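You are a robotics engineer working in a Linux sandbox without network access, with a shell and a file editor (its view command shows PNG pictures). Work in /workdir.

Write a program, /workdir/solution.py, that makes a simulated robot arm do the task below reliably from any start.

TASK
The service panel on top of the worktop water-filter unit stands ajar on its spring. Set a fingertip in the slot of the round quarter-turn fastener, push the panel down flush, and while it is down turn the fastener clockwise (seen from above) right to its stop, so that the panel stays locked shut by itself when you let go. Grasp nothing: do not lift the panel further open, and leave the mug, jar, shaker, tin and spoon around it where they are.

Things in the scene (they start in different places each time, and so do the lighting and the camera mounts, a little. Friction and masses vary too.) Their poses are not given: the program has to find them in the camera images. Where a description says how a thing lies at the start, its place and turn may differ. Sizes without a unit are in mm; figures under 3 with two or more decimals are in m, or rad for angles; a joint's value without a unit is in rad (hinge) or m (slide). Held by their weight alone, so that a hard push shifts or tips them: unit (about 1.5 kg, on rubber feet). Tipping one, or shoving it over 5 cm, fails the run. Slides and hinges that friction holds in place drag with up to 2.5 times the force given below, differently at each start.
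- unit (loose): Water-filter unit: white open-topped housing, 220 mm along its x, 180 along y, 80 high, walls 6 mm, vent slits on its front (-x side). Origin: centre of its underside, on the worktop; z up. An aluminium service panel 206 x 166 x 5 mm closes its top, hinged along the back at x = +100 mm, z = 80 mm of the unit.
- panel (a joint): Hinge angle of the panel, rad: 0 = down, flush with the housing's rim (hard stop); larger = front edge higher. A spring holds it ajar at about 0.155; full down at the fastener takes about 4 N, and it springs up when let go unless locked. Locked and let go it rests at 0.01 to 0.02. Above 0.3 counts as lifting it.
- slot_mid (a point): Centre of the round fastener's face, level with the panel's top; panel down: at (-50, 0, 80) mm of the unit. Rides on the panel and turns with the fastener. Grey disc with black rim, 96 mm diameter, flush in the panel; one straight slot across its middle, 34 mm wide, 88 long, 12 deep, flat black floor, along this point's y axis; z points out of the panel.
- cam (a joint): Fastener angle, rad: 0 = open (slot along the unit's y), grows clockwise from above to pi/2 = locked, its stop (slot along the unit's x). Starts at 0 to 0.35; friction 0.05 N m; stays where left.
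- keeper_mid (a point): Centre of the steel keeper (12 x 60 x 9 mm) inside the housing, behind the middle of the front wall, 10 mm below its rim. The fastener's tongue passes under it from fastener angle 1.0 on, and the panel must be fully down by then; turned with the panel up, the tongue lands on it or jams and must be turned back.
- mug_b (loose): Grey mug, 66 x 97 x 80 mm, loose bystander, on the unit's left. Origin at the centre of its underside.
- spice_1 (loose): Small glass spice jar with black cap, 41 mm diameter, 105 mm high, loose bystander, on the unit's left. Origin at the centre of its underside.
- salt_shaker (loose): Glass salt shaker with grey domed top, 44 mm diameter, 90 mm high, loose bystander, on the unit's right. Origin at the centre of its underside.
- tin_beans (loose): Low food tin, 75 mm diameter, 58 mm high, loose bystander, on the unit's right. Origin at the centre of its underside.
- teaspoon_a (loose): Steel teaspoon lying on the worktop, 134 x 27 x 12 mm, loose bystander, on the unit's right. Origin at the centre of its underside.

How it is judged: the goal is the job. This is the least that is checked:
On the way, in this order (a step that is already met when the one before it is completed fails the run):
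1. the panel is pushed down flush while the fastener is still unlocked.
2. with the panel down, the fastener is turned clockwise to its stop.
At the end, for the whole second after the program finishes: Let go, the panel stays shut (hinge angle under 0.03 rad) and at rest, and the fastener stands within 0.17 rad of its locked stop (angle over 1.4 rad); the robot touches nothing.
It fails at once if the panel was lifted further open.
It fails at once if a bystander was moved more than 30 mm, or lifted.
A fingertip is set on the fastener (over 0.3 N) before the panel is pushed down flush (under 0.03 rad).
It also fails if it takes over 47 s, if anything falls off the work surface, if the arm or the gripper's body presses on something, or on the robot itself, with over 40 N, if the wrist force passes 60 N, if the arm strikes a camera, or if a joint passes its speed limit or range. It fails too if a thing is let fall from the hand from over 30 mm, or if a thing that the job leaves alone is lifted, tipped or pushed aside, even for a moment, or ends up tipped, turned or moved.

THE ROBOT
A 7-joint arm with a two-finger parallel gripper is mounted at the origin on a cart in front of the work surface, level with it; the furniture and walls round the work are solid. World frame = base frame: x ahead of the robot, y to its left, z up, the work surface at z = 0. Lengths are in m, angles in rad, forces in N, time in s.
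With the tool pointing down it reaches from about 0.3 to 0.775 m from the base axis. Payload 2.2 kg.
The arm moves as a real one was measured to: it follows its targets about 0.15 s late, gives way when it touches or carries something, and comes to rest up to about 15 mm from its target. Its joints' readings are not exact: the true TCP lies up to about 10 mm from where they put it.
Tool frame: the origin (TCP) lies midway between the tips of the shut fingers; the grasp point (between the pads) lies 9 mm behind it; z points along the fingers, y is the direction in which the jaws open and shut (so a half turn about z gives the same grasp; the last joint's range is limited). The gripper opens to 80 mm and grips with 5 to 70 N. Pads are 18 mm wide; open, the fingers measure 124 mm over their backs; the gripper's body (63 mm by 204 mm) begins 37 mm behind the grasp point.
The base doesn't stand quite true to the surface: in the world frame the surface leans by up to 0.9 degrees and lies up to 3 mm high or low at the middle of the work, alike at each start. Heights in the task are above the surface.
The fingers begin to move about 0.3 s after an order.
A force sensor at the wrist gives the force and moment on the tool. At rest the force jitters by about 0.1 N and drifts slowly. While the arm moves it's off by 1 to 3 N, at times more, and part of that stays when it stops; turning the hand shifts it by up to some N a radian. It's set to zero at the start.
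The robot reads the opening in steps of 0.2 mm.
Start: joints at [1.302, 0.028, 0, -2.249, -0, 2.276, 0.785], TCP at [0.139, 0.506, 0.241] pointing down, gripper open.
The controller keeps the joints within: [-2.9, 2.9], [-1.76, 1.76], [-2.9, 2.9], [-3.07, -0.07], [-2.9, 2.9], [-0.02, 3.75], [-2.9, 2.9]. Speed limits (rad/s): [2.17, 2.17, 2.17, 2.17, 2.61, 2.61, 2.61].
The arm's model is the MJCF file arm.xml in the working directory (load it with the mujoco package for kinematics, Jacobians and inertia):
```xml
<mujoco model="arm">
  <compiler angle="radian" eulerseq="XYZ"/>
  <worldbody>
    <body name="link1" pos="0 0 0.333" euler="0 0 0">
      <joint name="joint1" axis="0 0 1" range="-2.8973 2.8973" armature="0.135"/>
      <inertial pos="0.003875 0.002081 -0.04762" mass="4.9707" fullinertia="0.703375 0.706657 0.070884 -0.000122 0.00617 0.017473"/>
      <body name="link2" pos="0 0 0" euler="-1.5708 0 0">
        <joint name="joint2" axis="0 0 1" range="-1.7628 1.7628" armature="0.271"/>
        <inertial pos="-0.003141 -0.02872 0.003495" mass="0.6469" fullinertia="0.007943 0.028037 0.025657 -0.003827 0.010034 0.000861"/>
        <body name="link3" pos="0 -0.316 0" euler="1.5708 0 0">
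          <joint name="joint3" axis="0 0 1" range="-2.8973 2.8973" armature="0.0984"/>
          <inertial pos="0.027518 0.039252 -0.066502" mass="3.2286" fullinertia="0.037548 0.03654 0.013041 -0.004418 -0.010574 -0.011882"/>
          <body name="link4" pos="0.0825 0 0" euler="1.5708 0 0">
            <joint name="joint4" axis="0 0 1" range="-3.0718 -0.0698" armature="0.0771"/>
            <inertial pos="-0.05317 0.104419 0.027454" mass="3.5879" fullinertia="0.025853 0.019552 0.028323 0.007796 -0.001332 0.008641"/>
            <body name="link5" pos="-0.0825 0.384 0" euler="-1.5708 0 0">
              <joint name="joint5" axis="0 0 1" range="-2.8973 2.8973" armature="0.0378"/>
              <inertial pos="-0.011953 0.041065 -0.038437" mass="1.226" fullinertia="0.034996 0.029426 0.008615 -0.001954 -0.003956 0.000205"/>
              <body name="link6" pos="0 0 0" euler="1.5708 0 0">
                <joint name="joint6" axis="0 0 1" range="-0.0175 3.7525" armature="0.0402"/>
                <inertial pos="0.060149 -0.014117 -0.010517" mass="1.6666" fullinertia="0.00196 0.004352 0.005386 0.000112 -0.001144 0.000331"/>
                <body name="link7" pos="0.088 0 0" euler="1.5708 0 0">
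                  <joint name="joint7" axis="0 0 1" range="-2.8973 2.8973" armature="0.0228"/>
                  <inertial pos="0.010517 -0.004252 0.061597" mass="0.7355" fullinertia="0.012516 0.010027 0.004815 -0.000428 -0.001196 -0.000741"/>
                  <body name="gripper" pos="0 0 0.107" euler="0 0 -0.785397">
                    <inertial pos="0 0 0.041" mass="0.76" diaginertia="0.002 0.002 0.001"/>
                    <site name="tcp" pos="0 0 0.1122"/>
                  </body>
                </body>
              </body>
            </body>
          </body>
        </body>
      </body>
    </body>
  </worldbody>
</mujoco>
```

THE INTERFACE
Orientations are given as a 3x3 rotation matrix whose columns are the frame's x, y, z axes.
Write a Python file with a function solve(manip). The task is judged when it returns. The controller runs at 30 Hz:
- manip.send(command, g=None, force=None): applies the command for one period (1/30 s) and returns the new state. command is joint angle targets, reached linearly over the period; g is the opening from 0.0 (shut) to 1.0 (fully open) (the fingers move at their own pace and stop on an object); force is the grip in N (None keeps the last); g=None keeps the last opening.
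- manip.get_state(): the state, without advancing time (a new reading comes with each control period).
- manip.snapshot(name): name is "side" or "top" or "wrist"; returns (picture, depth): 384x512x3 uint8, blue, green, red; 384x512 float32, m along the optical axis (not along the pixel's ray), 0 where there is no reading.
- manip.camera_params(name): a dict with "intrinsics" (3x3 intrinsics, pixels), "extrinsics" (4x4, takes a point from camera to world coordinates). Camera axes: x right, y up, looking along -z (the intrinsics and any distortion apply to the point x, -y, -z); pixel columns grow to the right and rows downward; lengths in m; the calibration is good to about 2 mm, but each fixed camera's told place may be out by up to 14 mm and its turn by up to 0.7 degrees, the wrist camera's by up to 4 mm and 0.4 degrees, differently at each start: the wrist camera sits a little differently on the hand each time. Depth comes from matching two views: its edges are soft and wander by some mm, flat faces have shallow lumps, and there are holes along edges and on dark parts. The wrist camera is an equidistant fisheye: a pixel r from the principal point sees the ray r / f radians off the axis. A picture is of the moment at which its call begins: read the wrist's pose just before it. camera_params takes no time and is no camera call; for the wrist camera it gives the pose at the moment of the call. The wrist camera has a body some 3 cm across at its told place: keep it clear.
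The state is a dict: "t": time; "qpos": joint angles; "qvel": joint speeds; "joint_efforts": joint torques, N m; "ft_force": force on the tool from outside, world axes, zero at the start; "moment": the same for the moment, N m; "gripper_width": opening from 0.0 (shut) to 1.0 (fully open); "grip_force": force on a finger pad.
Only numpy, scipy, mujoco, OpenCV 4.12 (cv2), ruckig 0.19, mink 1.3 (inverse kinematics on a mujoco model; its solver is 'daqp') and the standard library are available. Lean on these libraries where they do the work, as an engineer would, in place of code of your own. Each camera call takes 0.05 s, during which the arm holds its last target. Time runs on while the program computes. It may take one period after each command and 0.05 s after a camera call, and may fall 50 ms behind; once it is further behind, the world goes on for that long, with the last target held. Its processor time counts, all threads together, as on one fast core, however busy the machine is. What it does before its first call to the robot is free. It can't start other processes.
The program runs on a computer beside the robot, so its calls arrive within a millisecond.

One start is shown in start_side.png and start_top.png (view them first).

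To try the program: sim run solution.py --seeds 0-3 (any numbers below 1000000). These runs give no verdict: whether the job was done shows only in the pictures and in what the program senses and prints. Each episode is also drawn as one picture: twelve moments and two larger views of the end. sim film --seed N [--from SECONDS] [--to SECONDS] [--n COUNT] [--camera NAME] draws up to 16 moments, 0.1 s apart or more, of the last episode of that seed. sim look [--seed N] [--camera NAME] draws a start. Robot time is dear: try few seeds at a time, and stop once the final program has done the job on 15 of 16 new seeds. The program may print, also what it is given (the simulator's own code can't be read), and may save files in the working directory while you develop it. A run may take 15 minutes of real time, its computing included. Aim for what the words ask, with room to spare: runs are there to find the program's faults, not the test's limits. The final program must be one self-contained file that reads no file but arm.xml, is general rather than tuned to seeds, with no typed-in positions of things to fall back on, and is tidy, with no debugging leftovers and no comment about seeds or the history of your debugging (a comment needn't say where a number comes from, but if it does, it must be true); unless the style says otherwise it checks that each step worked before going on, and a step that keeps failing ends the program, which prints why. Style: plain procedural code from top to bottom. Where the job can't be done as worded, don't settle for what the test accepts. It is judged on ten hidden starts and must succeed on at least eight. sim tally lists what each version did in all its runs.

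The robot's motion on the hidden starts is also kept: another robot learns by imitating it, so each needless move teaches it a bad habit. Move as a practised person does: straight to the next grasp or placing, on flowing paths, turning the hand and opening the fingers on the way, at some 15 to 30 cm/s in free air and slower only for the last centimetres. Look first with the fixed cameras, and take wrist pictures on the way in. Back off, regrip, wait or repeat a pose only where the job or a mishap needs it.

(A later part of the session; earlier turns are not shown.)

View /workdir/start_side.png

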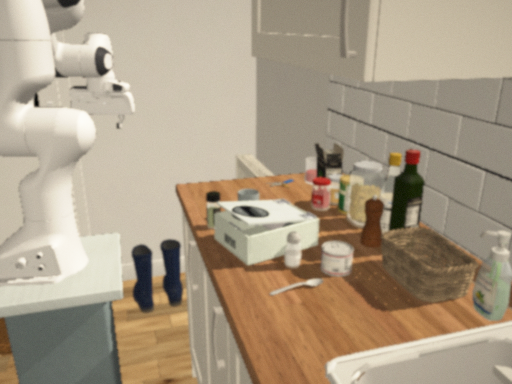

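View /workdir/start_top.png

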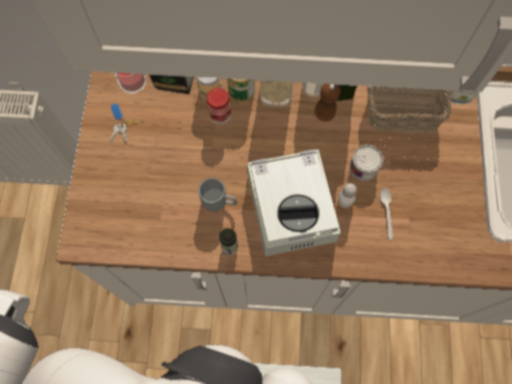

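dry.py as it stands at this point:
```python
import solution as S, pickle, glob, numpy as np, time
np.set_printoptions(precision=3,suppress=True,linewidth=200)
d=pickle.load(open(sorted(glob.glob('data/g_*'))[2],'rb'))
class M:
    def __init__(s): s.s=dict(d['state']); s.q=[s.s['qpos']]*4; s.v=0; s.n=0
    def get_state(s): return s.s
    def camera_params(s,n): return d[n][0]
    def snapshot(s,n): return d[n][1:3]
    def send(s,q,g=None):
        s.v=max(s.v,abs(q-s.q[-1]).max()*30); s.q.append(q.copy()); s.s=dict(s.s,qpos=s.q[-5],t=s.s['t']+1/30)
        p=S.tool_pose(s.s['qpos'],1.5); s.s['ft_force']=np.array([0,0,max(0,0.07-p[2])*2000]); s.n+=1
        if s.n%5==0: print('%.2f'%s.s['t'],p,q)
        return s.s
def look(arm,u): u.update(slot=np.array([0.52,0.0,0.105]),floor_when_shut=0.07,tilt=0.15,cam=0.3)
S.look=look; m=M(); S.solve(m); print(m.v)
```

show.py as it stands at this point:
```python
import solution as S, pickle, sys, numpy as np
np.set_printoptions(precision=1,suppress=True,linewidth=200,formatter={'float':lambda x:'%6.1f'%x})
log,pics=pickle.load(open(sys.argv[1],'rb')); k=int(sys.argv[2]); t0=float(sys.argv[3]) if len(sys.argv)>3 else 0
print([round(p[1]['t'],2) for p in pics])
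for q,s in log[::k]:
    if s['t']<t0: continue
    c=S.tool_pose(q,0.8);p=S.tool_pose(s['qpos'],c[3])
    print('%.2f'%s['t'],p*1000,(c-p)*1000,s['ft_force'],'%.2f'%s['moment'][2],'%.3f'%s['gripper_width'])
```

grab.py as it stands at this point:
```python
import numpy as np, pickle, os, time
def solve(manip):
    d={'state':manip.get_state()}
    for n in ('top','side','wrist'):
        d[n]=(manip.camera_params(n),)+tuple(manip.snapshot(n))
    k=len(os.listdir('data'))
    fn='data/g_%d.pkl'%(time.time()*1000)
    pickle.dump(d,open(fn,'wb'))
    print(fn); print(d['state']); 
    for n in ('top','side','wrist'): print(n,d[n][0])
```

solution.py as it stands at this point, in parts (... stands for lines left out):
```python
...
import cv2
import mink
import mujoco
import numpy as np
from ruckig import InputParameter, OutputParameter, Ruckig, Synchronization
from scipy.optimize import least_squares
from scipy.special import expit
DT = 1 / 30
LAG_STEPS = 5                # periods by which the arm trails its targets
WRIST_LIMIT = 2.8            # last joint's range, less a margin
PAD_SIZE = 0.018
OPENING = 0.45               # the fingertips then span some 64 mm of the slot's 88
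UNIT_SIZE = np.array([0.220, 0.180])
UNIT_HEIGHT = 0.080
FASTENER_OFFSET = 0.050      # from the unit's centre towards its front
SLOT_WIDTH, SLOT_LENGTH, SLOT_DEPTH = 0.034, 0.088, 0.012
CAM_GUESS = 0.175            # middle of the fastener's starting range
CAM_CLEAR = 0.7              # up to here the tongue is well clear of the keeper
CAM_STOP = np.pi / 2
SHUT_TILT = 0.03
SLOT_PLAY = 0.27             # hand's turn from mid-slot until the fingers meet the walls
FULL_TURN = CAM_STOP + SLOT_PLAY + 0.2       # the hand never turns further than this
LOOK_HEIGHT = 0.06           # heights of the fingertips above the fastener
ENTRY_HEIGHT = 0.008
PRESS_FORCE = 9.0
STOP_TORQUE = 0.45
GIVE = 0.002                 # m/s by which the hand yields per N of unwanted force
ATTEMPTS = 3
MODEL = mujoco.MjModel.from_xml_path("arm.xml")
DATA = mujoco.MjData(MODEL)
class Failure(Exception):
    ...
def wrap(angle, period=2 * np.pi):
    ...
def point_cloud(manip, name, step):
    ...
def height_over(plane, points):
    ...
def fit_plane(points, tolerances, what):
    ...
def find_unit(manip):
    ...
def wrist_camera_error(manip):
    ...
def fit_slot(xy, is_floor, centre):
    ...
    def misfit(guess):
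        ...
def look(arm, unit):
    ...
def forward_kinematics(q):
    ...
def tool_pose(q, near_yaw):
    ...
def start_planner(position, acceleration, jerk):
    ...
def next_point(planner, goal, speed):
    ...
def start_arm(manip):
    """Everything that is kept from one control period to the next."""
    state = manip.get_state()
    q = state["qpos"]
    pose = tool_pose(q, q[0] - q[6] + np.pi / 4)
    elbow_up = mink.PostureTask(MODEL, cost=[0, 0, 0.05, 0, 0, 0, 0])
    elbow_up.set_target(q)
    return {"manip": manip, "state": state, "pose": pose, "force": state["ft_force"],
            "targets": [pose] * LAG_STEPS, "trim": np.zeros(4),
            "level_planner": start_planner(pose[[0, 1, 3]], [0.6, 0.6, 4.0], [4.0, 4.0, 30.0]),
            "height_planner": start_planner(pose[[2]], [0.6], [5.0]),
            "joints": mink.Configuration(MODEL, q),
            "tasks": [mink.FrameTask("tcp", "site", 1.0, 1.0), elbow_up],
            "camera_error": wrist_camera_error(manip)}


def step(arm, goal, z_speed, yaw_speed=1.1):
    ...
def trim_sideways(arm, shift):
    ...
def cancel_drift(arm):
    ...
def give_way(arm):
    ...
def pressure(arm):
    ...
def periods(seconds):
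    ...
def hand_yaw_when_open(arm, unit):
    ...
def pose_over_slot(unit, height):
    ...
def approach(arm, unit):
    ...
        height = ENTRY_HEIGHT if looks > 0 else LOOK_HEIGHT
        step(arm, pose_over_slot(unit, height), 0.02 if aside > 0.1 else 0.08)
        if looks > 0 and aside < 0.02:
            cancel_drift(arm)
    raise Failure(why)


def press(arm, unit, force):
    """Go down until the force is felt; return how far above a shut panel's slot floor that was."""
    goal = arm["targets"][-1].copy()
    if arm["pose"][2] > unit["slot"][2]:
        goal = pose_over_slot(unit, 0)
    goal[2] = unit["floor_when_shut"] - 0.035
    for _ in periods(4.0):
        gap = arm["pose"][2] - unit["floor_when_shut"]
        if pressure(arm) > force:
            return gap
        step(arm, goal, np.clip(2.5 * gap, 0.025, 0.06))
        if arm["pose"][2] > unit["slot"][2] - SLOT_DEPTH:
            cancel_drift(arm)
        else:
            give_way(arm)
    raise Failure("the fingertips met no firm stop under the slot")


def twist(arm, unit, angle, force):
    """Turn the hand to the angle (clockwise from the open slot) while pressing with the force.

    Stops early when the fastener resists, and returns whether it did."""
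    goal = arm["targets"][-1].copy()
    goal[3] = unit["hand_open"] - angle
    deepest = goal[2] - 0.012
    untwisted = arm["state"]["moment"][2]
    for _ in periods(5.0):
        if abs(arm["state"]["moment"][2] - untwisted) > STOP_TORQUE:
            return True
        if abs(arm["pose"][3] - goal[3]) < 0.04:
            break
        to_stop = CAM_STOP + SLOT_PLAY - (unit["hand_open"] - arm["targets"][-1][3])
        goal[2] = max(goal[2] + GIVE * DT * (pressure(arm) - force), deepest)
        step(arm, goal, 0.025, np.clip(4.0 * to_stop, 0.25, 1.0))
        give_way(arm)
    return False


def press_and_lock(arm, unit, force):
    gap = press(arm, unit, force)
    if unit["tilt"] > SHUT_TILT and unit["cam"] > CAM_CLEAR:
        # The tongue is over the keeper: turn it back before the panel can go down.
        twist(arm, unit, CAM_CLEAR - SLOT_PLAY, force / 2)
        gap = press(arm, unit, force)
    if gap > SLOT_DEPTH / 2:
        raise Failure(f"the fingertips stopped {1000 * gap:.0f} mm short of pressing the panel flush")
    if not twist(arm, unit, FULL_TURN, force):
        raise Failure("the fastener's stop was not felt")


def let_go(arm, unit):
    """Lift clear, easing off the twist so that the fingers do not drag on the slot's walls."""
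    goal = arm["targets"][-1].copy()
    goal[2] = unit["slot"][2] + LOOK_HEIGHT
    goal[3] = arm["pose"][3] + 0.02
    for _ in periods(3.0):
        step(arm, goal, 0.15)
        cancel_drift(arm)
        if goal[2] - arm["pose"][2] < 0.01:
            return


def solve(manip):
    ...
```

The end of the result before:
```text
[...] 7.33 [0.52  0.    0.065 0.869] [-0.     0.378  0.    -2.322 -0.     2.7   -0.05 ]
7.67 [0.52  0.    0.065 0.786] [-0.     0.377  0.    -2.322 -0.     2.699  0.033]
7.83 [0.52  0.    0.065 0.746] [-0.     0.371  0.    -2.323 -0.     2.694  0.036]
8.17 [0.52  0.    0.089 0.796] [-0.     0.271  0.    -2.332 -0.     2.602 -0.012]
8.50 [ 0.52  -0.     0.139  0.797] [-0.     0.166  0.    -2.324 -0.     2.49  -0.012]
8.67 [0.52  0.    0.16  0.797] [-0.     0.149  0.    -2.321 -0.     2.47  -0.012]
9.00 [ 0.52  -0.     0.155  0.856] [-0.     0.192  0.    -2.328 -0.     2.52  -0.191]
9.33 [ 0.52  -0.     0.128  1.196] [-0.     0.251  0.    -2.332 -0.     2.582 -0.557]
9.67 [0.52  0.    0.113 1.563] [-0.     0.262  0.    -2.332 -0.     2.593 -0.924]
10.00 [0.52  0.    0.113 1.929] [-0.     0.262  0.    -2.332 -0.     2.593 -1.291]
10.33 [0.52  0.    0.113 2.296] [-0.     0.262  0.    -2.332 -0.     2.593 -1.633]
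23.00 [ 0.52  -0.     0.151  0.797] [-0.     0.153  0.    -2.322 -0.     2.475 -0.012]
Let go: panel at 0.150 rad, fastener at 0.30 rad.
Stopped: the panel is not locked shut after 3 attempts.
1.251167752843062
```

```bash
cd /workdir; python3 - <<'E'
s=open('solution.py').read()
s=s.replace('''def press(arm, unit, force):''','''def press(arm, unit, yaw, force):''').replace('''    goal = arm["targets"][-1].copy()
    if arm["pose"][2] > unit["slot"][2]:
        goal = pose_over_slot(unit, 0)
    goal[2] = unit["floor_when_shut"] - 0.035
''','''    goal = np.array([*unit["slot"][:2], unit["floor_when_shut"] - 0.035, yaw])
''').replace('''    gap = press(arm, unit, force)
    if unit["tilt"]''','''    gap = press(arm, unit, unit["hand_open"] - unit["cam"], force)
    if unit["tilt"]''').replace("gap = press(arm, unit, force)",'gap = press(arm, unit, arm["pose"][3], force)')
s=s.replace("[0.6, 0.6, 4.0], [4.0, 4.0, 30.0]","[0.6, 0.6, 3.0], [4.0, 4.0, 90.0]").replace("[0.6], [5.0]","[0.5], [20.0]")
open('solution.py','w').write(s)
E
python3 dry.py | sed -n 26,46p; cat solution.py tail.txt > dev.py; sim run dev.py --seeds 1-3
```

```text
4.33 [0.52  0.    0.072 2.479] [-0.     0.368  0.    -2.323 -0.     2.692 -1.694]
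4.50 [0.52  0.    0.068 2.479] [-0.     0.379  0.    -2.322 -0.     2.701 -1.694]
4.67 [0.52  0.    0.064 2.479] [-0.     0.389  0.    -2.32  -0.     2.71  -1.694]
4.83 [0.52  0.    0.06  2.479] [-0.     0.391  0.    -2.32  -0.     2.711 -1.673]
5.00 [0.52  0.    0.061 2.445] [-0.     0.382  0.    -2.321 -0.     2.704 -1.573]
5.17 [0.52  0.    0.064 2.329] [-0.     0.374  0.    -2.323 -0.     2.697 -1.41 ]
5.33 [0.52  0.    0.067 2.163] [-0.     0.371  0.    -2.323 -0.     2.694 -1.244]
5.50 [0.52  0.    0.068 1.996] [-0.     0.373  0.    -2.323 -0.     2.695 -1.077]
5.67 [0.52  0.    0.067 1.829] [-0.     0.376  0.    -2.322 -0.     2.698 -0.91 ]
5.83 [0.52  0.    0.066 1.663] [-0.     0.379  0.    -2.322 -0.     2.701 -0.744]
6.00 [0.52  0.    0.065 1.496] [-0.     0.379  0.    -2.322 -0.     2.701 -0.577]
6.17 [0.52  0.    0.065 1.329] [-0.     0.378  0.    -2.322 -0.     2.7   -0.41 ]
6.33 [0.52  0.    0.065 1.163] [-0.     0.377  0.    -2.322 -0.     2.699 -0.264]
6.50 [0.52  0.    0.066 1.03 ] [-0.     0.376  0.    -2.322 -0.     2.699 -0.197]
6.67 [0.52  0.    0.066 0.975] [-0.     0.376  0.    -2.322 -0.     2.699 -0.157]
6.83 [0.52  0.    0.066 0.934] [-0.     0.377  0.    -2.322 -0.     2.699 -0.115]
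7.00 [0.52  0.    0.066 0.892] [-0.     0.377  0.    -2.322 -0.     2.699 -0.073]
7.17 [0.52  0.    0.065 0.85 ] [-0.     0.377  0.    -2.322 -0.     2.699 -0.032]
7.33 [0.52  0.    0.065 0.809] [-0.     0.377  0.    -2.322 -0.     2.699  0.01 ]
Attempt 1: the fastener's stop was not felt.
7.50 [0.52  0.    0.065 0.767] [-0.     0.377  0.    -2.322 -0.     2.699  0.046]
seed 1: ran (9.57 s)
  peaks (forces smoothed over 0.04 s; joint_speed as a share of its limit): {'wrist_N': 20.34, 'joint_speed': 0.66}
  printed:
    Let go: panel at 0.013 rad, fastener at 1.61 rad.
    The panel is locked shut.
    data/r_10552.pkl
seed 2: ran (9.4 s)
  peaks (forces smoothed over 0.04 s; joint_speed as a share of its limit): {'wrist_N': 18.02, 'joint_speed': 0.5}
  printed:
    Let go: panel at 0.013 rad, fastener at 1.59 rad.
    The panel is locked shut.
    data/r_09896.pkl
seed 3: ran (10.13 s)
  peaks (forces smoothed over 0.04 s; joint_speed as a share of its limit): {'wrist_N': 19.63, 'joint_speed': 0.39}
  printed:
    Let go: panel at 0.014 rad, fastener at 1.60 rad.
    The panel is locked shut.
    data/r_11325.pkl
seed 1 drawn, picture: /workdir/pics/film_15_1.png
seed 2 drawn, picture: /workdir/pics/film_15_2.png
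seed 3 drawn, picture: /workdir/pics/film_15_3.png
3 run
```

```bash
cd /workdir; python3 show.py data/r_10552.pkl 3 1.5; python3 show.py data/r_11325.pkl 3 2.0; cat > v5.py <<'E'
import pickle,sys,cv2,numpy as np
rows=[]
for f in sys.argv[1:]:
    log,pics=pickle.load(open(f,'rb')); w=[p[2][1] for p in pics[2:]]
    rows.append(np.hstack([cv2.resize(i,None,fx=.75,fy=.75) for i in (w[:2]+w[-2:-1])]))
cv2.imwrite('pics/a.png',np.vstack(rows))
E
python3 v5.py data/r_10552.pkl data/r_09896.pkl data/r_11325.pkl
```

View /workdir/pics/a.png

```text
[0.0, 0.05, 1.87, 2.52, 8.07, 8.22]
1.53 [ 365.6  299.7  214.3 2429.2] [  32.0  -24.0   -3.1  229.5] [  -0.4    2.2    0.6] -0.02 0.450
1.63 [ 384.7  278.6  212.5 2539.3] [  34.9  -22.2   -3.3  229.3] [  -1.1    2.6   -1.7] -0.02 0.450
1.73 [ 404.6  258.5  210.8 2649.6] [  36.9  -21.3   -3.6  229.1] [  -0.4    2.0   -1.2] -0.03 0.450
1.83 [ 425.6  239.4  209.5 2759.8] [  35.9  -20.7   -5.0  228.4] [   0.5    2.5    3.1] -0.03 0.450
1.98 [ 455.5  212.0  205.7 2918.4] [  20.6   -8.2   -8.1  160.5] [   0.9    0.2    0.8] 0.02 0.450
2.08 [ 467.2  200.9  200.5 2992.1] [  18.8   -9.3  -11.0  147.5] [   1.9    2.6    0.4] -0.04 0.450
2.18 [ 475.4  192.7  193.3 3063.6] [  19.2  -12.9  -11.7  109.1] [   1.3    3.3   -0.2] -0.01 0.450
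2.28 [ 483.4  182.2  184.8 3115.9] [  18.6  -10.9  -11.2   84.2] [   1.4    2.5    1.3] -0.02 0.450
2.38 [ 491.5  170.9  176.4 3152.3] [  13.5   -2.6  -10.8   72.7] [   0.6    1.7    0.7] -0.03 0.450
2.48 [ 497.5  163.8  168.2 3182.3] [  10.2    5.3  -10.6   47.2] [   1.3    0.9   -0.4] -0.03 0.450
2.63 [ 500.9  164.9  156.2 3206.7] [   8.5    5.8   -6.6   18.8] [   0.4    1.9    0.1] -0.02 0.450
2.73 [ 501.9  168.1  150.3 3212.2] [   8.5    4.8   -8.8  -10.3] [  -0.2    1.7    0.6] -0.04 0.450
2.83 [ 503.0  169.6  144.6 3214.1] [   8.2    3.8  -11.0  -23.9] [   0.3    1.8    0.7] -0.04 0.450
2.93 [ 503.8  170.0  137.3 3214.2] [   7.8    3.5  -11.7  -23.9] [  -0.5    1.9    0.9] -0.03 0.450
3.03 [ 504.3  170.1  128.9 3214.2] [   7.6    3.5  -10.5  -23.9] [   0.5    1.5    0.1] -0.03 0.450
3.13 [ 504.8  170.2  120.5 3214.2] [   7.3    3.5   -8.0  -24.0] [  -0.6    1.8    0.4] -0.02 0.450
3.23 [ 505.3  170.4  113.4 3214.2] [   6.8    3.4   -6.9  -24.0] [   0.5    2.1   -0.9] -0.04 0.450
3.33 [ 505.7  170.5  107.6 3214.2] [   6.2    3.3   -7.2  -23.9] [  -0.5    1.9   -0.6] -0.03 0.450
3.43 [ 505.8  170.5  102.2 3214.1] [   5.9    3.3   -7.8  -23.8] [   0.4    1.7    0.6] -0.04 0.450
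3.53 [ 505.6  170.4   96.6 3214.0] [   5.8    3.5   -8.2  -23.8] [  -1.4    1.9   -0.2] -0.03 0.450
3.63 [ 505.3  170.3   90.8 3214.0] [   5.9    3.6   -8.3  -23.7] [   0.3    1.8   -0.5] -0.03 0.450
3.73 [ 505.0  170.2   85.3 3213.7] [   6.2    3.7   -7.8  -23.4] [  -0.1    2.1    1.2] -0.05 0.450
3.83 [ 505.0  170.2   80.4 3213.4] [   6.2    3.7   -6.6  -23.1] [  -0.7    1.9    1.8] -0.04 0.450
3.93 [ 505.0  170.2   76.5 3213.1] [   6.2    3.7   -5.3  -22.8] [  -1.6    1.7    1.9] -0.05 0.450
4.03 [ 505.1  170.3   73.9 3212.7] [   6.1    3.6   -5.1  -22.5] [  -1.3    2.0    3.0] -0.08 0.450
4.13 [ 505.2  170.3   72.1 3212.5] [   6.0    3.6   -5.8  -22.2] [  -1.0    1.7    3.7] -0.05 0.450
4.23 [ 505.2  170.3   70.4 3212.4] [   6.0    3.6   -6.7  -22.1] [  -0.8    1.2    3.8] -0.06 0.450
4.33 [ 505.4  170.3   68.6 3212.5] [   5.8    3.6   -7.3  -22.2] [  -1.1    1.3    4.9] -0.06 0.450
4.43 [ 505.8  170.5   68.2 3211.4] [   5.4    3.4   -9.4  -21.1] [  -3.0    0.6    9.2] -0.07 0.450
4.53 [ 505.7  170.5   68.1 3211.1] [   5.3    3.4  -11.9  -20.9] [  -3.0    0.7   11.0] -0.08 0.450
4.63 [ 505.7  170.4   68.0 3210.8] [   5.1    3.5  -12.3  -31.1] [  -3.5    0.6   13.5] -0.09 0.450
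4.73 [ 505.8  170.5   68.0 3206.7] [   4.7    3.4  -11.2  -67.0] [  -3.0    0.5   13.3] -0.05 0.450
4.83 [ 506.3  170.6   68.0 3186.5] [   4.0    3.3  -10.6 -116.8] [  -1.2    0.2   12.0] 0.00 0.450
4.93 [ 507.3  171.0   68.1 3141.7] [   2.9    2.9  -10.0 -168.2] [   0.6   -0.6   10.1] 0.05 0.450
5.03 [ 508.3  171.1   68.0 3070.5] [   2.0    2.6   -9.7 -196.9] [  -3.4   -2.9   13.9] 0.13 0.450
5.13 [ 508.3  170.7   67.9 2982.3] [   1.8    2.6   -9.0 -208.7] [  -5.9   -3.6   17.1] 0.16 0.450
5.23 [ 508.1  170.2   67.9 2887.1] [   1.3    2.3   -7.9 -213.5] [  -6.8   -2.8   16.9] 0.16 0.450
5.33 [ 507.9  169.7   67.9 2789.0] [   0.6    2.0   -6.5 -215.4] [  -7.4   -4.4   16.2] 0.16 0.450
5.43 [ 507.6  169.3   67.9 2689.8] [  -0.1    1.5   -5.1 -216.2] [  -5.6   -3.6   13.3] 0.15 0.450
5.53 [ 507.1  169.0   68.0 2590.3] [  -0.5    1.0   -4.1 -216.8] [  -5.5   -1.7   13.7] 0.13 0.450
5.63 [ 506.4  169.2   68.1 2490.7] [  -0.6    0.3   -3.4 -217.2] [  -5.1    0.7   12.0] 0.10 0.450
5.73 [ 505.7  169.7   68.2 2391.1] [  -0.5   -0.4   -2.9 -217.5] [  -5.7    1.6   10.6] 0.11 0.450
5.83 [ 505.1  170.2   68.3 2291.3] [  -0.6   -1.0   -2.7 -217.7] [  -4.6    1.1   10.2] 0.09 0.450
5.93 [ 504.6  170.8   68.4 2191.5] [  -0.7   -1.5   -2.6 -217.9] [  -4.4    1.6    9.4] 0.09 0.450
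6.03 [ 504.3  171.4   68.5 2091.6] [  -1.0   -2.1   -2.6 -218.0] [  -4.0    1.0   10.3] 0.09 0.450
6.13 [ 504.0  171.9   68.5 1991.6] [  -1.3   -2.6   -2.6 -218.0] [  -3.0    2.8    8.9] 0.09 0.450
6.23 [ 503.9  172.2   68.6 1891.6] [  -1.6   -3.0   -2.6 -214.1] [  -3.6    3.5    9.1] 0.06 0.450
6.33 [ 503.9  172.5   68.6 1793.0] [  -1.8   -3.2   -2.8 -185.5] [  -2.7    2.4    7.6] 0.08 0.450
6.43 [ 503.9  172.5   68.6 1707.0] [  -2.0   -3.2   -3.0 -139.5] [  -1.8    2.5    9.0] 0.07 0.450
6.53 [ 503.9  172.5   68.6 1644.2] [  -2.1   -3.2   -3.2 -100.6] [  -2.1    1.3    8.9] 0.07 0.450
6.63 [ 503.9  172.5   68.6 1603.9] [  -2.2   -3.2   -3.3  -85.3] [  -2.0    0.5    9.3] 0.08 0.450
6.73 [ 503.9  172.5   68.6 1573.3] [  -2.3   -3.2   -3.4  -79.7] [  -2.3   -0.3    9.8] 0.08 0.450
6.83 [ 503.9  172.5   68.6 1546.3] [  -2.4   -3.2   -3.5  -77.7] [  -2.1    0.6    8.4] 0.08 0.450
6.93 [ 503.9  172.5   68.6 1520.5] [  -2.5   -3.2   -3.6  -76.9] [  -2.5    0.4    9.3] 0.08 0.450
7.03 [ 503.9  172.4   68.6 1495.1] [  -2.5   -3.2   -3.7  -76.5] [  -1.6    0.2    9.5] 0.09 0.450
7.13 [ 503.9  172.5   68.6 1477.8] [  -2.6   -3.2   -3.6  -83.7] [  -2.6    2.3    9.6] 0.71 0.450
7.23 [ 503.9  172.5   68.6 1468.6] [  -2.3   -3.8   -0.0  -79.4] [  -2.5    1.5    8.8] 1.09 0.450
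7.33 [ 504.0  172.5   68.8 1463.8] [  -2.2   -4.4    8.3  -49.6] [  -1.4    2.7    5.4] 0.99 0.450
7.43 [ 504.4  172.6   70.2 1463.1] [  -2.3   -5.2   20.4    0.7] [  -2.9    1.8    2.0] 0.81 0.450
7.53 [ 504.7  172.6   73.0 1463.3] [  -2.5   -5.8   32.5   33.2] [  -2.3    1.2   -7.3] 0.16 0.450
7.63 [ 507.9  173.1   81.9 1472.8] [  -5.9   -7.0   38.7   28.9] [  -0.9    0.0   -1.7] -0.01 0.450
7.73 [ 511.4  172.4  100.4 1481.9] [ -10.7   -7.0   35.1   19.8] [  -0.5   -0.9    1.3] 0.00 0.450
7.83 [ 512.3  171.4  121.3 1485.4] [ -13.7   -6.4   28.3   16.3] [  -1.0    1.3    2.0] -0.02 0.450
7.93 [ 510.4  170.6  139.1 1486.7] [ -13.9   -5.8   19.9   15.0] [   0.2   -0.6    1.5] -0.01 0.450
8.03 [ 507.0  169.4  151.8 1486.9] [ -11.7   -4.6   11.6   14.8] [  -0.6    1.1    0.5] 0.00 0.450
[0.0, 0.05, 2.7, 3.15, 8.63, 8.78]
2.03 [ 345.5  169.8  203.1  414.9] [  20.1  -32.3   -1.9  -90.3] [  -2.2    0.6    0.6] -0.01 0.450
2.13 [ 357.4  147.1  202.9  355.0] [  21.7  -31.5   -3.7  -88.8] [  -0.5   -1.0    1.3] -0.00 0.450
2.23 [ 368.3  124.2  201.3  296.2] [  24.3  -30.6   -4.1  -88.3] [   0.7   -1.3    0.5] -0.01 0.450
2.33 [ 379.6  101.9  199.5  237.8] [  26.4  -30.3   -4.3  -88.3] [   0.9    0.8   -0.5] -0.01 0.450
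2.43 [ 392.3   80.2  198.4  179.6] [  27.3  -30.7   -5.1  -88.4] [  -0.5   -1.2    2.1] 0.01 0.450
2.53 [ 405.7   58.6  197.1  121.8] [  27.4  -31.1   -5.9  -89.0] [  -0.6   -0.9    1.1] -0.01 0.450
2.63 [ 419.1   36.8  195.4   66.0] [  27.1  -30.6   -6.9  -89.9] [   2.1    0.3   -2.5] -0.01 0.450
2.78 [ 438.6    4.4  191.6  -11.1] [  18.3  -15.7  -10.0  -58.6] [   0.5   -2.5    0.2] -0.00 0.450
2.88 [ 447.6  -10.8  186.1  -45.1] [  15.4  -12.1  -12.1  -44.8] [  -0.0   -1.5   -0.6] -0.02 0.450
2.98 [ 453.9  -20.0  178.8  -64.8] [  12.3   -8.5  -12.1  -30.2] [   0.3   -0.5   -0.4] 0.01 0.450
3.08 [ 458.2  -27.1  170.6  -79.7] [  12.5   -1.5  -10.6  -20.5] [  -1.7   -1.1   -0.9] -0.01 0.450
3.23 [ 463.8  -30.1  159.5  -85.3] [  11.7    4.0   -6.0  -19.5] [   0.0   -1.5   -0.4] -0.00 0.450
3.33 [ 467.8  -28.5  154.4  -82.7] [  10.5    3.9   -8.7  -22.2] [   0.3   -1.5   -0.3] 0.01 0.450
3.43 [ 471.1  -26.7  149.7  -82.2] [   8.2    2.7  -12.0  -22.7] [  -0.8   -0.2    0.8] -0.00 0.450
3.53 [ 472.5  -25.8  142.7  -82.3] [   7.3    2.2  -13.0  -22.6] [  -0.3    0.4    0.1] 0.00 0.450
3.63 [ 472.8  -25.7  134.1  -82.5] [   7.2    2.3  -12.3  -22.4] [   0.4   -0.8   -0.3] -0.00 0.450
3.73 [ 473.1  -25.7  125.5  -82.7] [   7.1    2.5   -9.6  -22.2] [   0.0   -0.6    0.5] 0.00 0.450
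3.83 [ 473.6  -25.6  118.0  -82.8] [   6.7    2.6   -8.1  -22.1] [   0.3    0.1   -0.4] -0.00 0.450
3.93 [ 474.2  -25.4  111.9  -82.9] [   6.1    2.6   -8.0  -22.0] [   0.3    0.1    0.4] -0.00 0.450
4.03 [ 474.4  -25.2  106.5  -82.9] [   5.7    2.5   -8.5  -22.0] [   0.4   -0.9   -0.0] -0.01 0.450
4.13 [ 474.3  -25.1  100.9  -83.0] [   5.6    2.5   -9.0  -21.9] [   0.5   -0.5   -0.5] -0.01 0.450
4.23 [ 474.0  -25.0   95.1  -83.0] [   5.6    2.5   -9.2  -21.9] [   0.8   -0.2   -0.4] -0.01 0.450
4.33 [ 473.7  -25.0   89.4  -83.2] [   5.9    2.4   -9.1  -21.6] [  -0.7   -1.8    0.5] -0.02 0.450
4.43 [ 473.6  -25.0   84.3  -83.5] [   6.0    2.5   -8.2  -21.4] [  -1.1   -0.9    2.4] -0.00 0.450
4.53 [ 473.6  -25.0   79.8  -83.8] [   6.0    2.5   -6.7  -21.1] [  -1.5   -0.8    2.3] -0.02 0.450
4.63 [ 473.7  -25.0   76.5  -84.2] [   5.9    2.5   -5.8  -20.7] [  -1.8   -0.8    3.1] -0.03 0.450
4.73 [ 473.8  -25.0   74.2  -84.6] [   5.8    2.5   -6.0  -20.3] [  -1.4   -0.7    3.3] -0.03 0.450
4.83 [ 473.9  -25.0   72.5  -84.8] [   5.7    2.5   -6.8  -20.1] [  -1.6   -0.1    3.5] -0.04 0.450
4.93 [ 474.1  -25.0   70.7  -84.8] [   5.6    2.5   -7.6  -20.1] [  -1.4   -0.3    3.9] -0.02 0.450
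5.03 [ 474.5  -25.0   70.4  -85.9] [   5.0    2.5   -9.8  -19.0] [  -3.3   -0.1    9.0] -0.06 0.450
5.13 [ 474.5  -25.0   70.3  -86.3] [   4.8    2.4  -12.2  -18.6] [  -3.7   -0.1   11.5] -0.09 0.450
5.23 [ 474.7  -25.0   70.2  -86.7] [   4.4    2.4  -12.7  -28.7] [  -4.4   -0.2   13.9] -0.07 0.450
5.33 [ 475.0  -25.0   70.2  -90.8] [   3.7    2.4  -11.4  -64.6] [  -3.6    0.3   13.6] -0.06 0.450
5.43 [ 475.5  -25.0   70.3 -110.9] [   2.9    2.4  -10.6 -114.5] [  -1.5    0.1   12.1] 0.01 0.450
5.53 [ 476.6  -25.0   70.3 -155.3] [   1.7    2.4  -10.1 -166.2] [   0.6   -0.1    9.2] 0.07 0.450
5.63 [ 477.3  -25.1   70.2 -225.9] [   1.1    2.5   -9.7 -195.7] [  -3.6   -3.8   13.9] 0.17 0.450
5.73 [ 477.2  -25.5   70.2 -314.1] [   1.0    2.8   -9.0 -207.4] [  -7.1   -3.7   16.0] 0.17 0.450
5.83 [ 477.0  -25.9   70.1 -409.7] [   0.5    3.0   -7.9 -211.9] [  -8.2   -4.0   17.2] 0.19 0.450
5.93 [ 476.7  -26.3   70.1 -508.0] [  -0.3    3.0   -6.6 -213.6] [  -7.6   -3.2   16.8] 0.16 0.450
6.03 [ 476.4  -26.7   70.0 -607.3] [  -1.1    3.1   -5.1 -214.2] [  -7.1   -4.6   14.8] 0.17 0.450
6.13 [ 476.0  -27.0   70.0 -707.1] [  -1.7    2.9   -3.8 -214.4] [  -5.3   -5.4   13.0] 0.17 0.450
6.23 [ 475.6  -27.4   70.0 -807.0] [  -2.1    2.6   -2.8 -214.5] [  -6.2   -4.3   11.8] 0.16 0.450
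6.33 [ 475.2  -27.6   70.0 -906.8] [  -2.5    2.3   -2.2 -214.8] [  -5.0   -3.1    9.5] 0.16 0.450
6.43 [ 474.6  -27.6   70.1 -1006.4] [  -2.5    2.0   -1.9 -215.1] [  -3.7   -0.2    8.9] 0.12 0.450
6.53 [ 474.1  -26.5   70.2 -1105.7] [  -2.5    1.0   -1.9 -215.8] [  -5.0    1.1    9.2] 0.11 0.450
6.63 [ 473.7  -25.4   70.2 -1205.3] [  -2.5   -0.1   -1.8 -216.3] [  -2.9    2.7    9.7] 0.10 0.450
6.73 [ 473.5  -24.9   70.3 -1305.0] [  -2.7   -0.6   -1.9 -216.6] [  -3.0    2.3    9.3] 0.09 0.450
6.83 [ 473.4  -24.6   70.3 -1404.8] [  -2.8   -0.6   -1.9 -212.9] [  -3.6    2.2    8.5] 0.09 0.450
6.93 [ 473.3  -24.3   70.4 -1503.2] [  -2.9   -0.8   -2.1 -184.4] [  -2.5    2.0    8.7] 0.09 0.450
7.03 [ 473.3  -23.9   70.4 -1589.2] [  -3.1   -0.9   -2.3 -138.5] [  -2.4    1.5    8.9] 0.08 0.450
7.13 [ 473.4  -23.8   70.5 -1651.9] [  -3.2   -0.9   -2.4  -99.4] [  -1.8    2.3    7.9] 0.07 0.450
7.23 [ 473.3  -23.7   70.5 -1692.2] [  -3.2   -0.7   -2.5  -84.1] [  -2.0    1.9    9.0] 0.07 0.450
7.33 [ 473.3  -23.8   70.5 -1722.8] [  -3.3   -0.6   -2.6  -78.5] [  -3.2    1.8    9.7] 0.08 0.450
7.43 [ 473.3  -23.7   70.5 -1749.9] [  -3.4   -0.5   -2.6  -76.4] [  -2.3    2.2    9.0] 0.07 0.450
7.53 [ 473.3  -23.7   70.5 -1775.7] [  -3.5   -0.3   -2.6  -75.5] [  -1.5    1.8    9.2] 0.08 0.450
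7.63 [ 473.4  -23.3   70.5 -1800.1] [  -3.6   -0.5   -2.7  -76.2] [  -0.6    1.5    8.3] 0.25 0.450
7.73 [ 473.4  -23.2   70.5 -1813.8] [  -3.5   -0.7   -1.9  -83.6] [  -0.7    1.5    8.7] 0.85 0.450
7.83 [ 473.4  -23.2   70.6 -1821.7] [  -3.5   -1.2    3.3  -70.7] [  -0.9    1.0    7.3] 1.19 0.450
7.93 [ 473.6  -23.2   70.9 -1823.1] [  -3.6   -1.7   13.3  -34.3] [  -2.7    1.1    4.6] 1.18 0.450
8.03 [ 473.8  -23.2   72.9 -1823.0] [  -3.8   -2.2   25.7   13.9] [  -1.9    0.9   -0.2] 0.94 0.450
8.13 [ 473.8  -23.1   76.7 -1820.6] [  -3.8   -2.9   36.9   33.4] [  -2.1   -1.1   -5.8] 0.11 0.450
8.23 [ 476.6  -23.5   89.1 -1810.6] [  -6.9   -3.1   39.6   24.2] [  -1.4    0.2   -0.8] -0.01 0.450
8.33 [ 478.7  -24.2  108.9 -1804.0] [ -10.2   -2.6   34.7   17.7] [   0.2   -0.7   -0.2] 0.00 0.450
8.43 [ 478.6  -24.8  129.2 -1801.6] [ -11.7   -2.2   26.8   15.3] [   0.1   -1.7    1.3] -0.01 0.450
8.53 [ 477.2  -25.1  146.0 -1800.7] [ -11.6   -1.9   17.4   14.4] [  -0.0   -1.2    0.4] -0.00 0.450
8.63 [ 474.5  -25.0  157.1 -1800.3] [  -9.8   -2.0    8.7   13.9] [  -0.6   -0.3    0.8] -0.01 0.450
```

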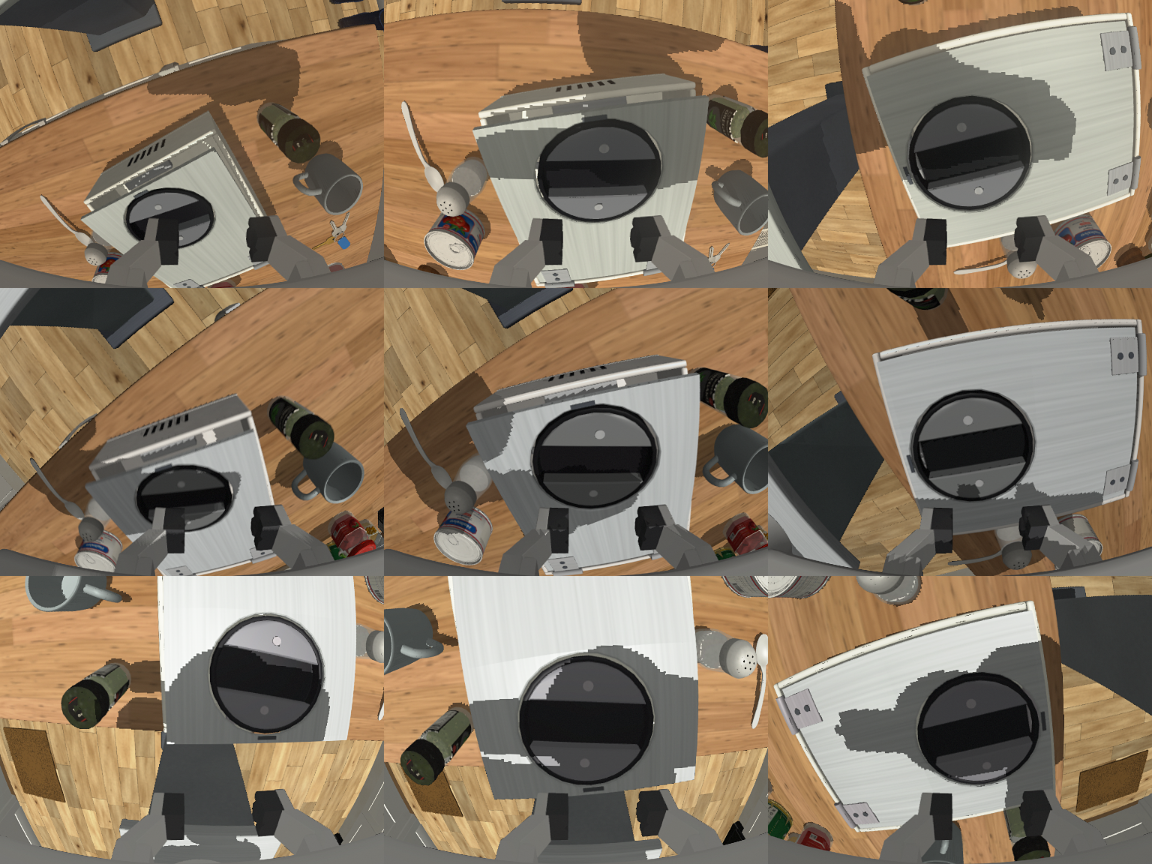

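```bash
cd /workdir; python3 - <<'E'
s=open('solution.py').read()
s=s.replace('''    untwisted = arm["state"]["moment"][2]
''','''    sense = np.sign(arm["pose"][3] - goal[3])
''').replace('''abs(arm["state"]["moment"][2] - untwisted) > STOP_TORQUE''','''sense * arm["state"]["moment"][2] > STOP_TORQUE''')
s=s.replace("np.clip(4.0 * to_stop, 0.25, 1.0)","np.clip(5.0 * to_stop, 0.18, 1.0)").replace("[0.6, 0.6, 3.0], [4.0, 4.0, 90.0]","[0.6, 0.6, 4.0], [4.0, 4.0, 200.0]")
s=s.replace('''    """Lift clear, easing off the twist so that the fingers do not drag on the slot's walls."""''','''    """Ease off the twist, so that the fingers do not drag on the slot's walls, and lift clear."""''')
s=s.replace('''    for _ in periods(3.0):
        step(arm, goal, 0.15)
''','''    for _ in periods(0.6):
        if arm["state"]["moment"][2] < STOP_TORQUE:
            break
        step(arm, goal, 0.005)
    for _ in periods(3.0):
        step(arm, goal, 0.15)
''')
open('solution.py','w').write(s)
t=open('tail.txt').read()
t=t.replace("    m=_Log(manip)\n","    m=_Log(manip); s0=manip.snapshot('side')[0]\n").replace("        pickle.dump(","        cv2.imwrite(fn[:-4]+'.png',np.hstack([s0,manip.snapshot('side')[0]]))\n        L=[s for q,s in m.log]; print('Mz max %.2f  Fz min %.1f max %.1f  Fxy max %.1f looks'%(max(s['moment'][2] for s in L),min(s['ft_force'][2] for s in L),max(s['ft_force'][2] for s in L),max(np.hypot(*s['ft_force'][:2]) for s in L)),[round(p[1]['t'],2) for p in m.pics[2:-1]])\n        pickle.dump(")
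t=t.replace("_solve=solve\n","""_solve=solve
_look=look
def look(arm,unit):
    try: _look(arm,unit)
    except Failure as f: print('  look failed',f); raise
    print('  look',unit['slot'],'%.4f %.3f %.3f'%(unit['floor_when_shut'],unit['tilt'],unit['cam']))
_press=press
def press(arm,unit,yaw,force):
    g=_press(arm,unit,yaw,force); print('  gap %.1f'%(g*1000),'off',(arm['pose'][:2]-unit['slot'][:2])*1000,'yaw %.2f'%unit['yaw'],'q7 %.2f'%arm['state']['qpos'][6]); return g
""")
open('tail.txt','w').write(t)
E
python3 dry.py | tail -2; cat solution.py tail.txt > dev.py; sim run dev.py --seeds 4-7
```

```text
Stopped: the panel is not locked shut after 3 attempts.
1.2511677252245978
seed 4: ran (9.63 s)
  peaks (forces smoothed over 0.04 s; joint_speed as a share of its limit): {'wrist_N': 17.75, 'joint_speed': 0.61}
  printed:
      look [0.4871 0.1288 0.1066] 0.0708 0.158 0.148
      look [0.4873 0.1303 0.1047] 0.0690 0.159 0.154
      gap -0.6 off [0.1569 0.1118] yaw -0.11 q7 -1.82
      look [0.4872 0.1308 0.0831] 0.0688 0.013 1.591
    Let go: panel at 0.013 rad, fastener at 1.59 rad.
    The panel is locked shut.
    Mz max 0.75  Fz min -4.6 max 16.1  Fxy max 8.4 looks [2.02, 2.63, 8.08]
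    data/r_10933.pkl
seed 5: ran (9.5 s)
  peaks (forces smoothed over 0.04 s; joint_speed as a share of its limit): {'wrist_N': 17.32, 'joint_speed': 0.58}
  printed:
      look [0.5105 0.1875 0.1057] 0.0700 0.158 0.133
      look [0.511  0.1891 0.104 ] 0.0684 0.158 0.137
      gap -0.5 off [0.0389 0.0722] yaw -0.17 q7 -1.68
      look [0.5111 0.1892 0.0826] 0.0683 0.013 1.569
    Let go: panel at 0.013 rad, fastener at 1.57 rad.
    The panel is locked shut.
    Mz max 0.70  Fz min -1.9 max 15.5  Fxy max 9.6 looks [1.98, 2.63, 7.95]
    data/r_08639.pkl
seed 6: ran (10.5 s)
  peaks (forces smoothed over 0.04 s; joint_speed as a share of its limit): {'wrist_N': 19.7, 'joint_speed': 0.53}
  printed:
      look [0.4767 0.0106 0.1089] 0.0719 0.165 0.243
      look [0.477  0.0109 0.1073] 0.0703 0.166 0.239
      gap -0.7 off [0.6195 0.1535] yaw -0.03 q7 -2.05
      look [0.477  0.0112 0.0846] 0.0702 0.013 1.593
    Let go: panel at 0.013 rad, fastener at 1.59 rad.
    The panel is locked shut.
    Mz max 0.98  Fz min -2.6 max 19.5  Fxy max 10.4 looks [2.55, 3.03, 8.95]
    data/r_09066.pkl
seed 7: ran (9.5 s)
  peaks (forces smoothed over 0.04 s; joint_speed as a share of its limit): {'wrist_N': 18.71, 'joint_speed': 0.57}
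  printed:
      look [0.5099 0.2226 0.1055] 0.0709 0.151 0.331
      look [0.5098 0.2236 0.1036] 0.0689 0.153 0.330
      gap -1.3 off [0.2657 0.2028] yaw -0.15 q7 -1.48
      look [0.51   0.2235 0.0829] 0.0688 0.013 1.588
    Let go: panel at 0.013 rad, fastener at 1.59 rad.
    The panel is locked shut.
    Mz max 0.78  Fz min -3.0 max 18.0  Fxy max 9.6 looks [1.98, 2.63, 7.95]
    data/r_10483.pkl
seed 4 drawn, picture: /workdir/pics/film_19_4.png
seed 5 drawn, picture: /workdir/pics/film_19_5.png
seed 6 drawn, picture: /workdir/pics/film_19_6.png
seed 7 drawn, picture: /workdir/pics/film_19_7.png
4 run
```

```bash
cd /workdir; cat > v6.py <<'E'
import cv2,sys,numpy as np
r=[]
for f in sys.argv[1:]:
    im=cv2.imread(f); a,b=im[:,:512][150:320,150:400],im[:,512:][150:320,150:400]
    r.append(cv2.resize(np.hstack([a,b,cv2.convertScaleAbs(cv2.absdiff(a,b),alpha=4)]),None,fx=2,fy=2))
cv2.imwrite('pics/a.png',np.vstack(r))
E
python3 v6.py data/r_10933.png data/r_08639.png data/r_09066.png data/r_10483.png
cat solution.py tail.txt > f1.py; cat >> f1.py <<'E'
_l2=look; _n=[0]
def look(arm,unit):
    _l2(arm,unit); _n[0]+=1
    if _n[0]<=2: unit['slot'][0]+=0.016
E
cat solution.py tail.txt > f2.py; cat >> f2.py <<'E'
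_pl=press_and_lock; _n=[0]
def press_and_lock(arm,unit,force):
    _n[0]+=1
    if _n[0]>1: return _pl(arm,unit,force)
    goal=np.array([*unit['slot'][:2],unit['floor_when_shut']+0.018,unit['hand_open']-unit['cam']])
    for _ in periods(1.5): step(arm,goal,0.05)
    goal[3]=unit['hand_open']-FULL_TURN
    for _ in periods(4):
        step(arm,goal,0.05,0.6)
        if arm['state']['moment'][2]>STOP_TORQUE: break
    print('  injected: turned',unit['hand_open']-arm['pose'][3],arm['pose'][2]-unit['floor_when_shut'])
E
sim run f1.py --seeds 8; sim run f2.py --seeds 9
```

View /workdir/pics/a.png

```text
seed 8: ran (13.32 s)
  peaks (forces smoothed over 0.04 s; joint_speed as a share of its limit): {'wrist_N': 20.3, 'joint_speed': 0.62}
  printed:
      look [0.5036 0.1769 0.1065] 0.0699 0.162 0.145
      look [0.5035 0.1786 0.1047] 0.0682 0.163 0.156
      gap 11.4 off [-0.6556 -0.191 ] yaw 0.19 q7 -2.06
    Attempt 1: the fingertips stopped 11 mm short of pressing the panel flush.
      look [0.503  0.1793 0.1046] 0.0680 0.164 0.041
    Let go: panel at 0.164 rad, fastener at 0.04 rad.
      look [0.503  0.1791 0.1046] 0.0681 0.164 0.040
      look [0.5031 0.1789 0.1048] 0.0682 0.164 0.038
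      gap -0.2 off [-0.1014  0.0613] yaw 0.19 q7 -2.16
      look [0.5035 0.1785 0.0828] 0.0684 0.013 1.588
    Let go: panel at 0.013 rad, fastener at 1.59 rad.
    The panel is locked shut.
    Mz max 0.92  Fz min -3.4 max 22.3  Fxy max 7.5 looks [1.98, 2.63, 5.05, 5.1, 5.32, 11.77]
    data/r_08508.pkl
seed 8 drawn, picture: /workdir/pics/film_20_8.png
1 run
seed 9: ran (17.53 s)
  peaks (forces smoothed over 0.04 s; joint_speed as a share of its limit): {'wrist_N': 25.9, 'joint_speed': 0.39}
  printed:
      look [ 0.4823 -0.0489  0.1085] 0.0728 0.158 0.341
      look [ 0.4827 -0.0489  0.1071] 0.0713 0.158 0.334
      injected: turned 1.8807688282622452 0.016158048446145892
      look [ 0.4826 -0.0472  0.1061] 0.0710 0.153 1.668
    Let go: panel at 0.153 rad, fastener at 1.67 rad.
      look [ 0.4825 -0.0472  0.1061] 0.0710 0.154 1.671
      look [ 0.4827 -0.0474  0.1063] 0.0711 0.154 1.670
      gap 13.3 off [ 1.2571 -0.0249] yaw 0.02 q7 2.35
      gap 13.5 off [1.432  5.1559] yaw 0.02 q7 2.10
    Attempt 2: the fingertips stopped 14 mm short of pressing the panel flush.
      look [ 0.4831 -0.0471  0.1054] 0.0709 0.149 1.273
    Let go: panel at 0.149 rad, fastener at 1.27 rad.
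      look [ 0.4831 -0.0473  0.1055] 0.0710 0.149 1.270
      look [ 0.483  -0.0475  0.1056] 0.0712 0.149 1.270
      gap 13.3 off [1.1606 0.02  ] yaw 0.02 q7 1.96
      gap 13.4 off [-0.6573  5.1069] yaw 0.02 q7 1.73
    Attempt 3: the fingertips stopped 13 mm short of pressing the panel flush.
      look [ 0.4833 -0.047   0.1054] 0.0709 0.149 0.913
    Let go: panel at 0.149 rad, fastener at 0.91 rad.
    Stopped: the panel is not locked shut after 3 attempts.
    Mz max 1.04  Fz min -2.8 max 26.4  Fxy max 10.9 looks [2.78, 3.2, 9.28, 9.33, 9.55, 12.6, 12.65, 12.87, 15.98]
    data/r_08906.pkl
seed 9 drawn, picture: /workdir/pics/film_21_9.png
1 run
```

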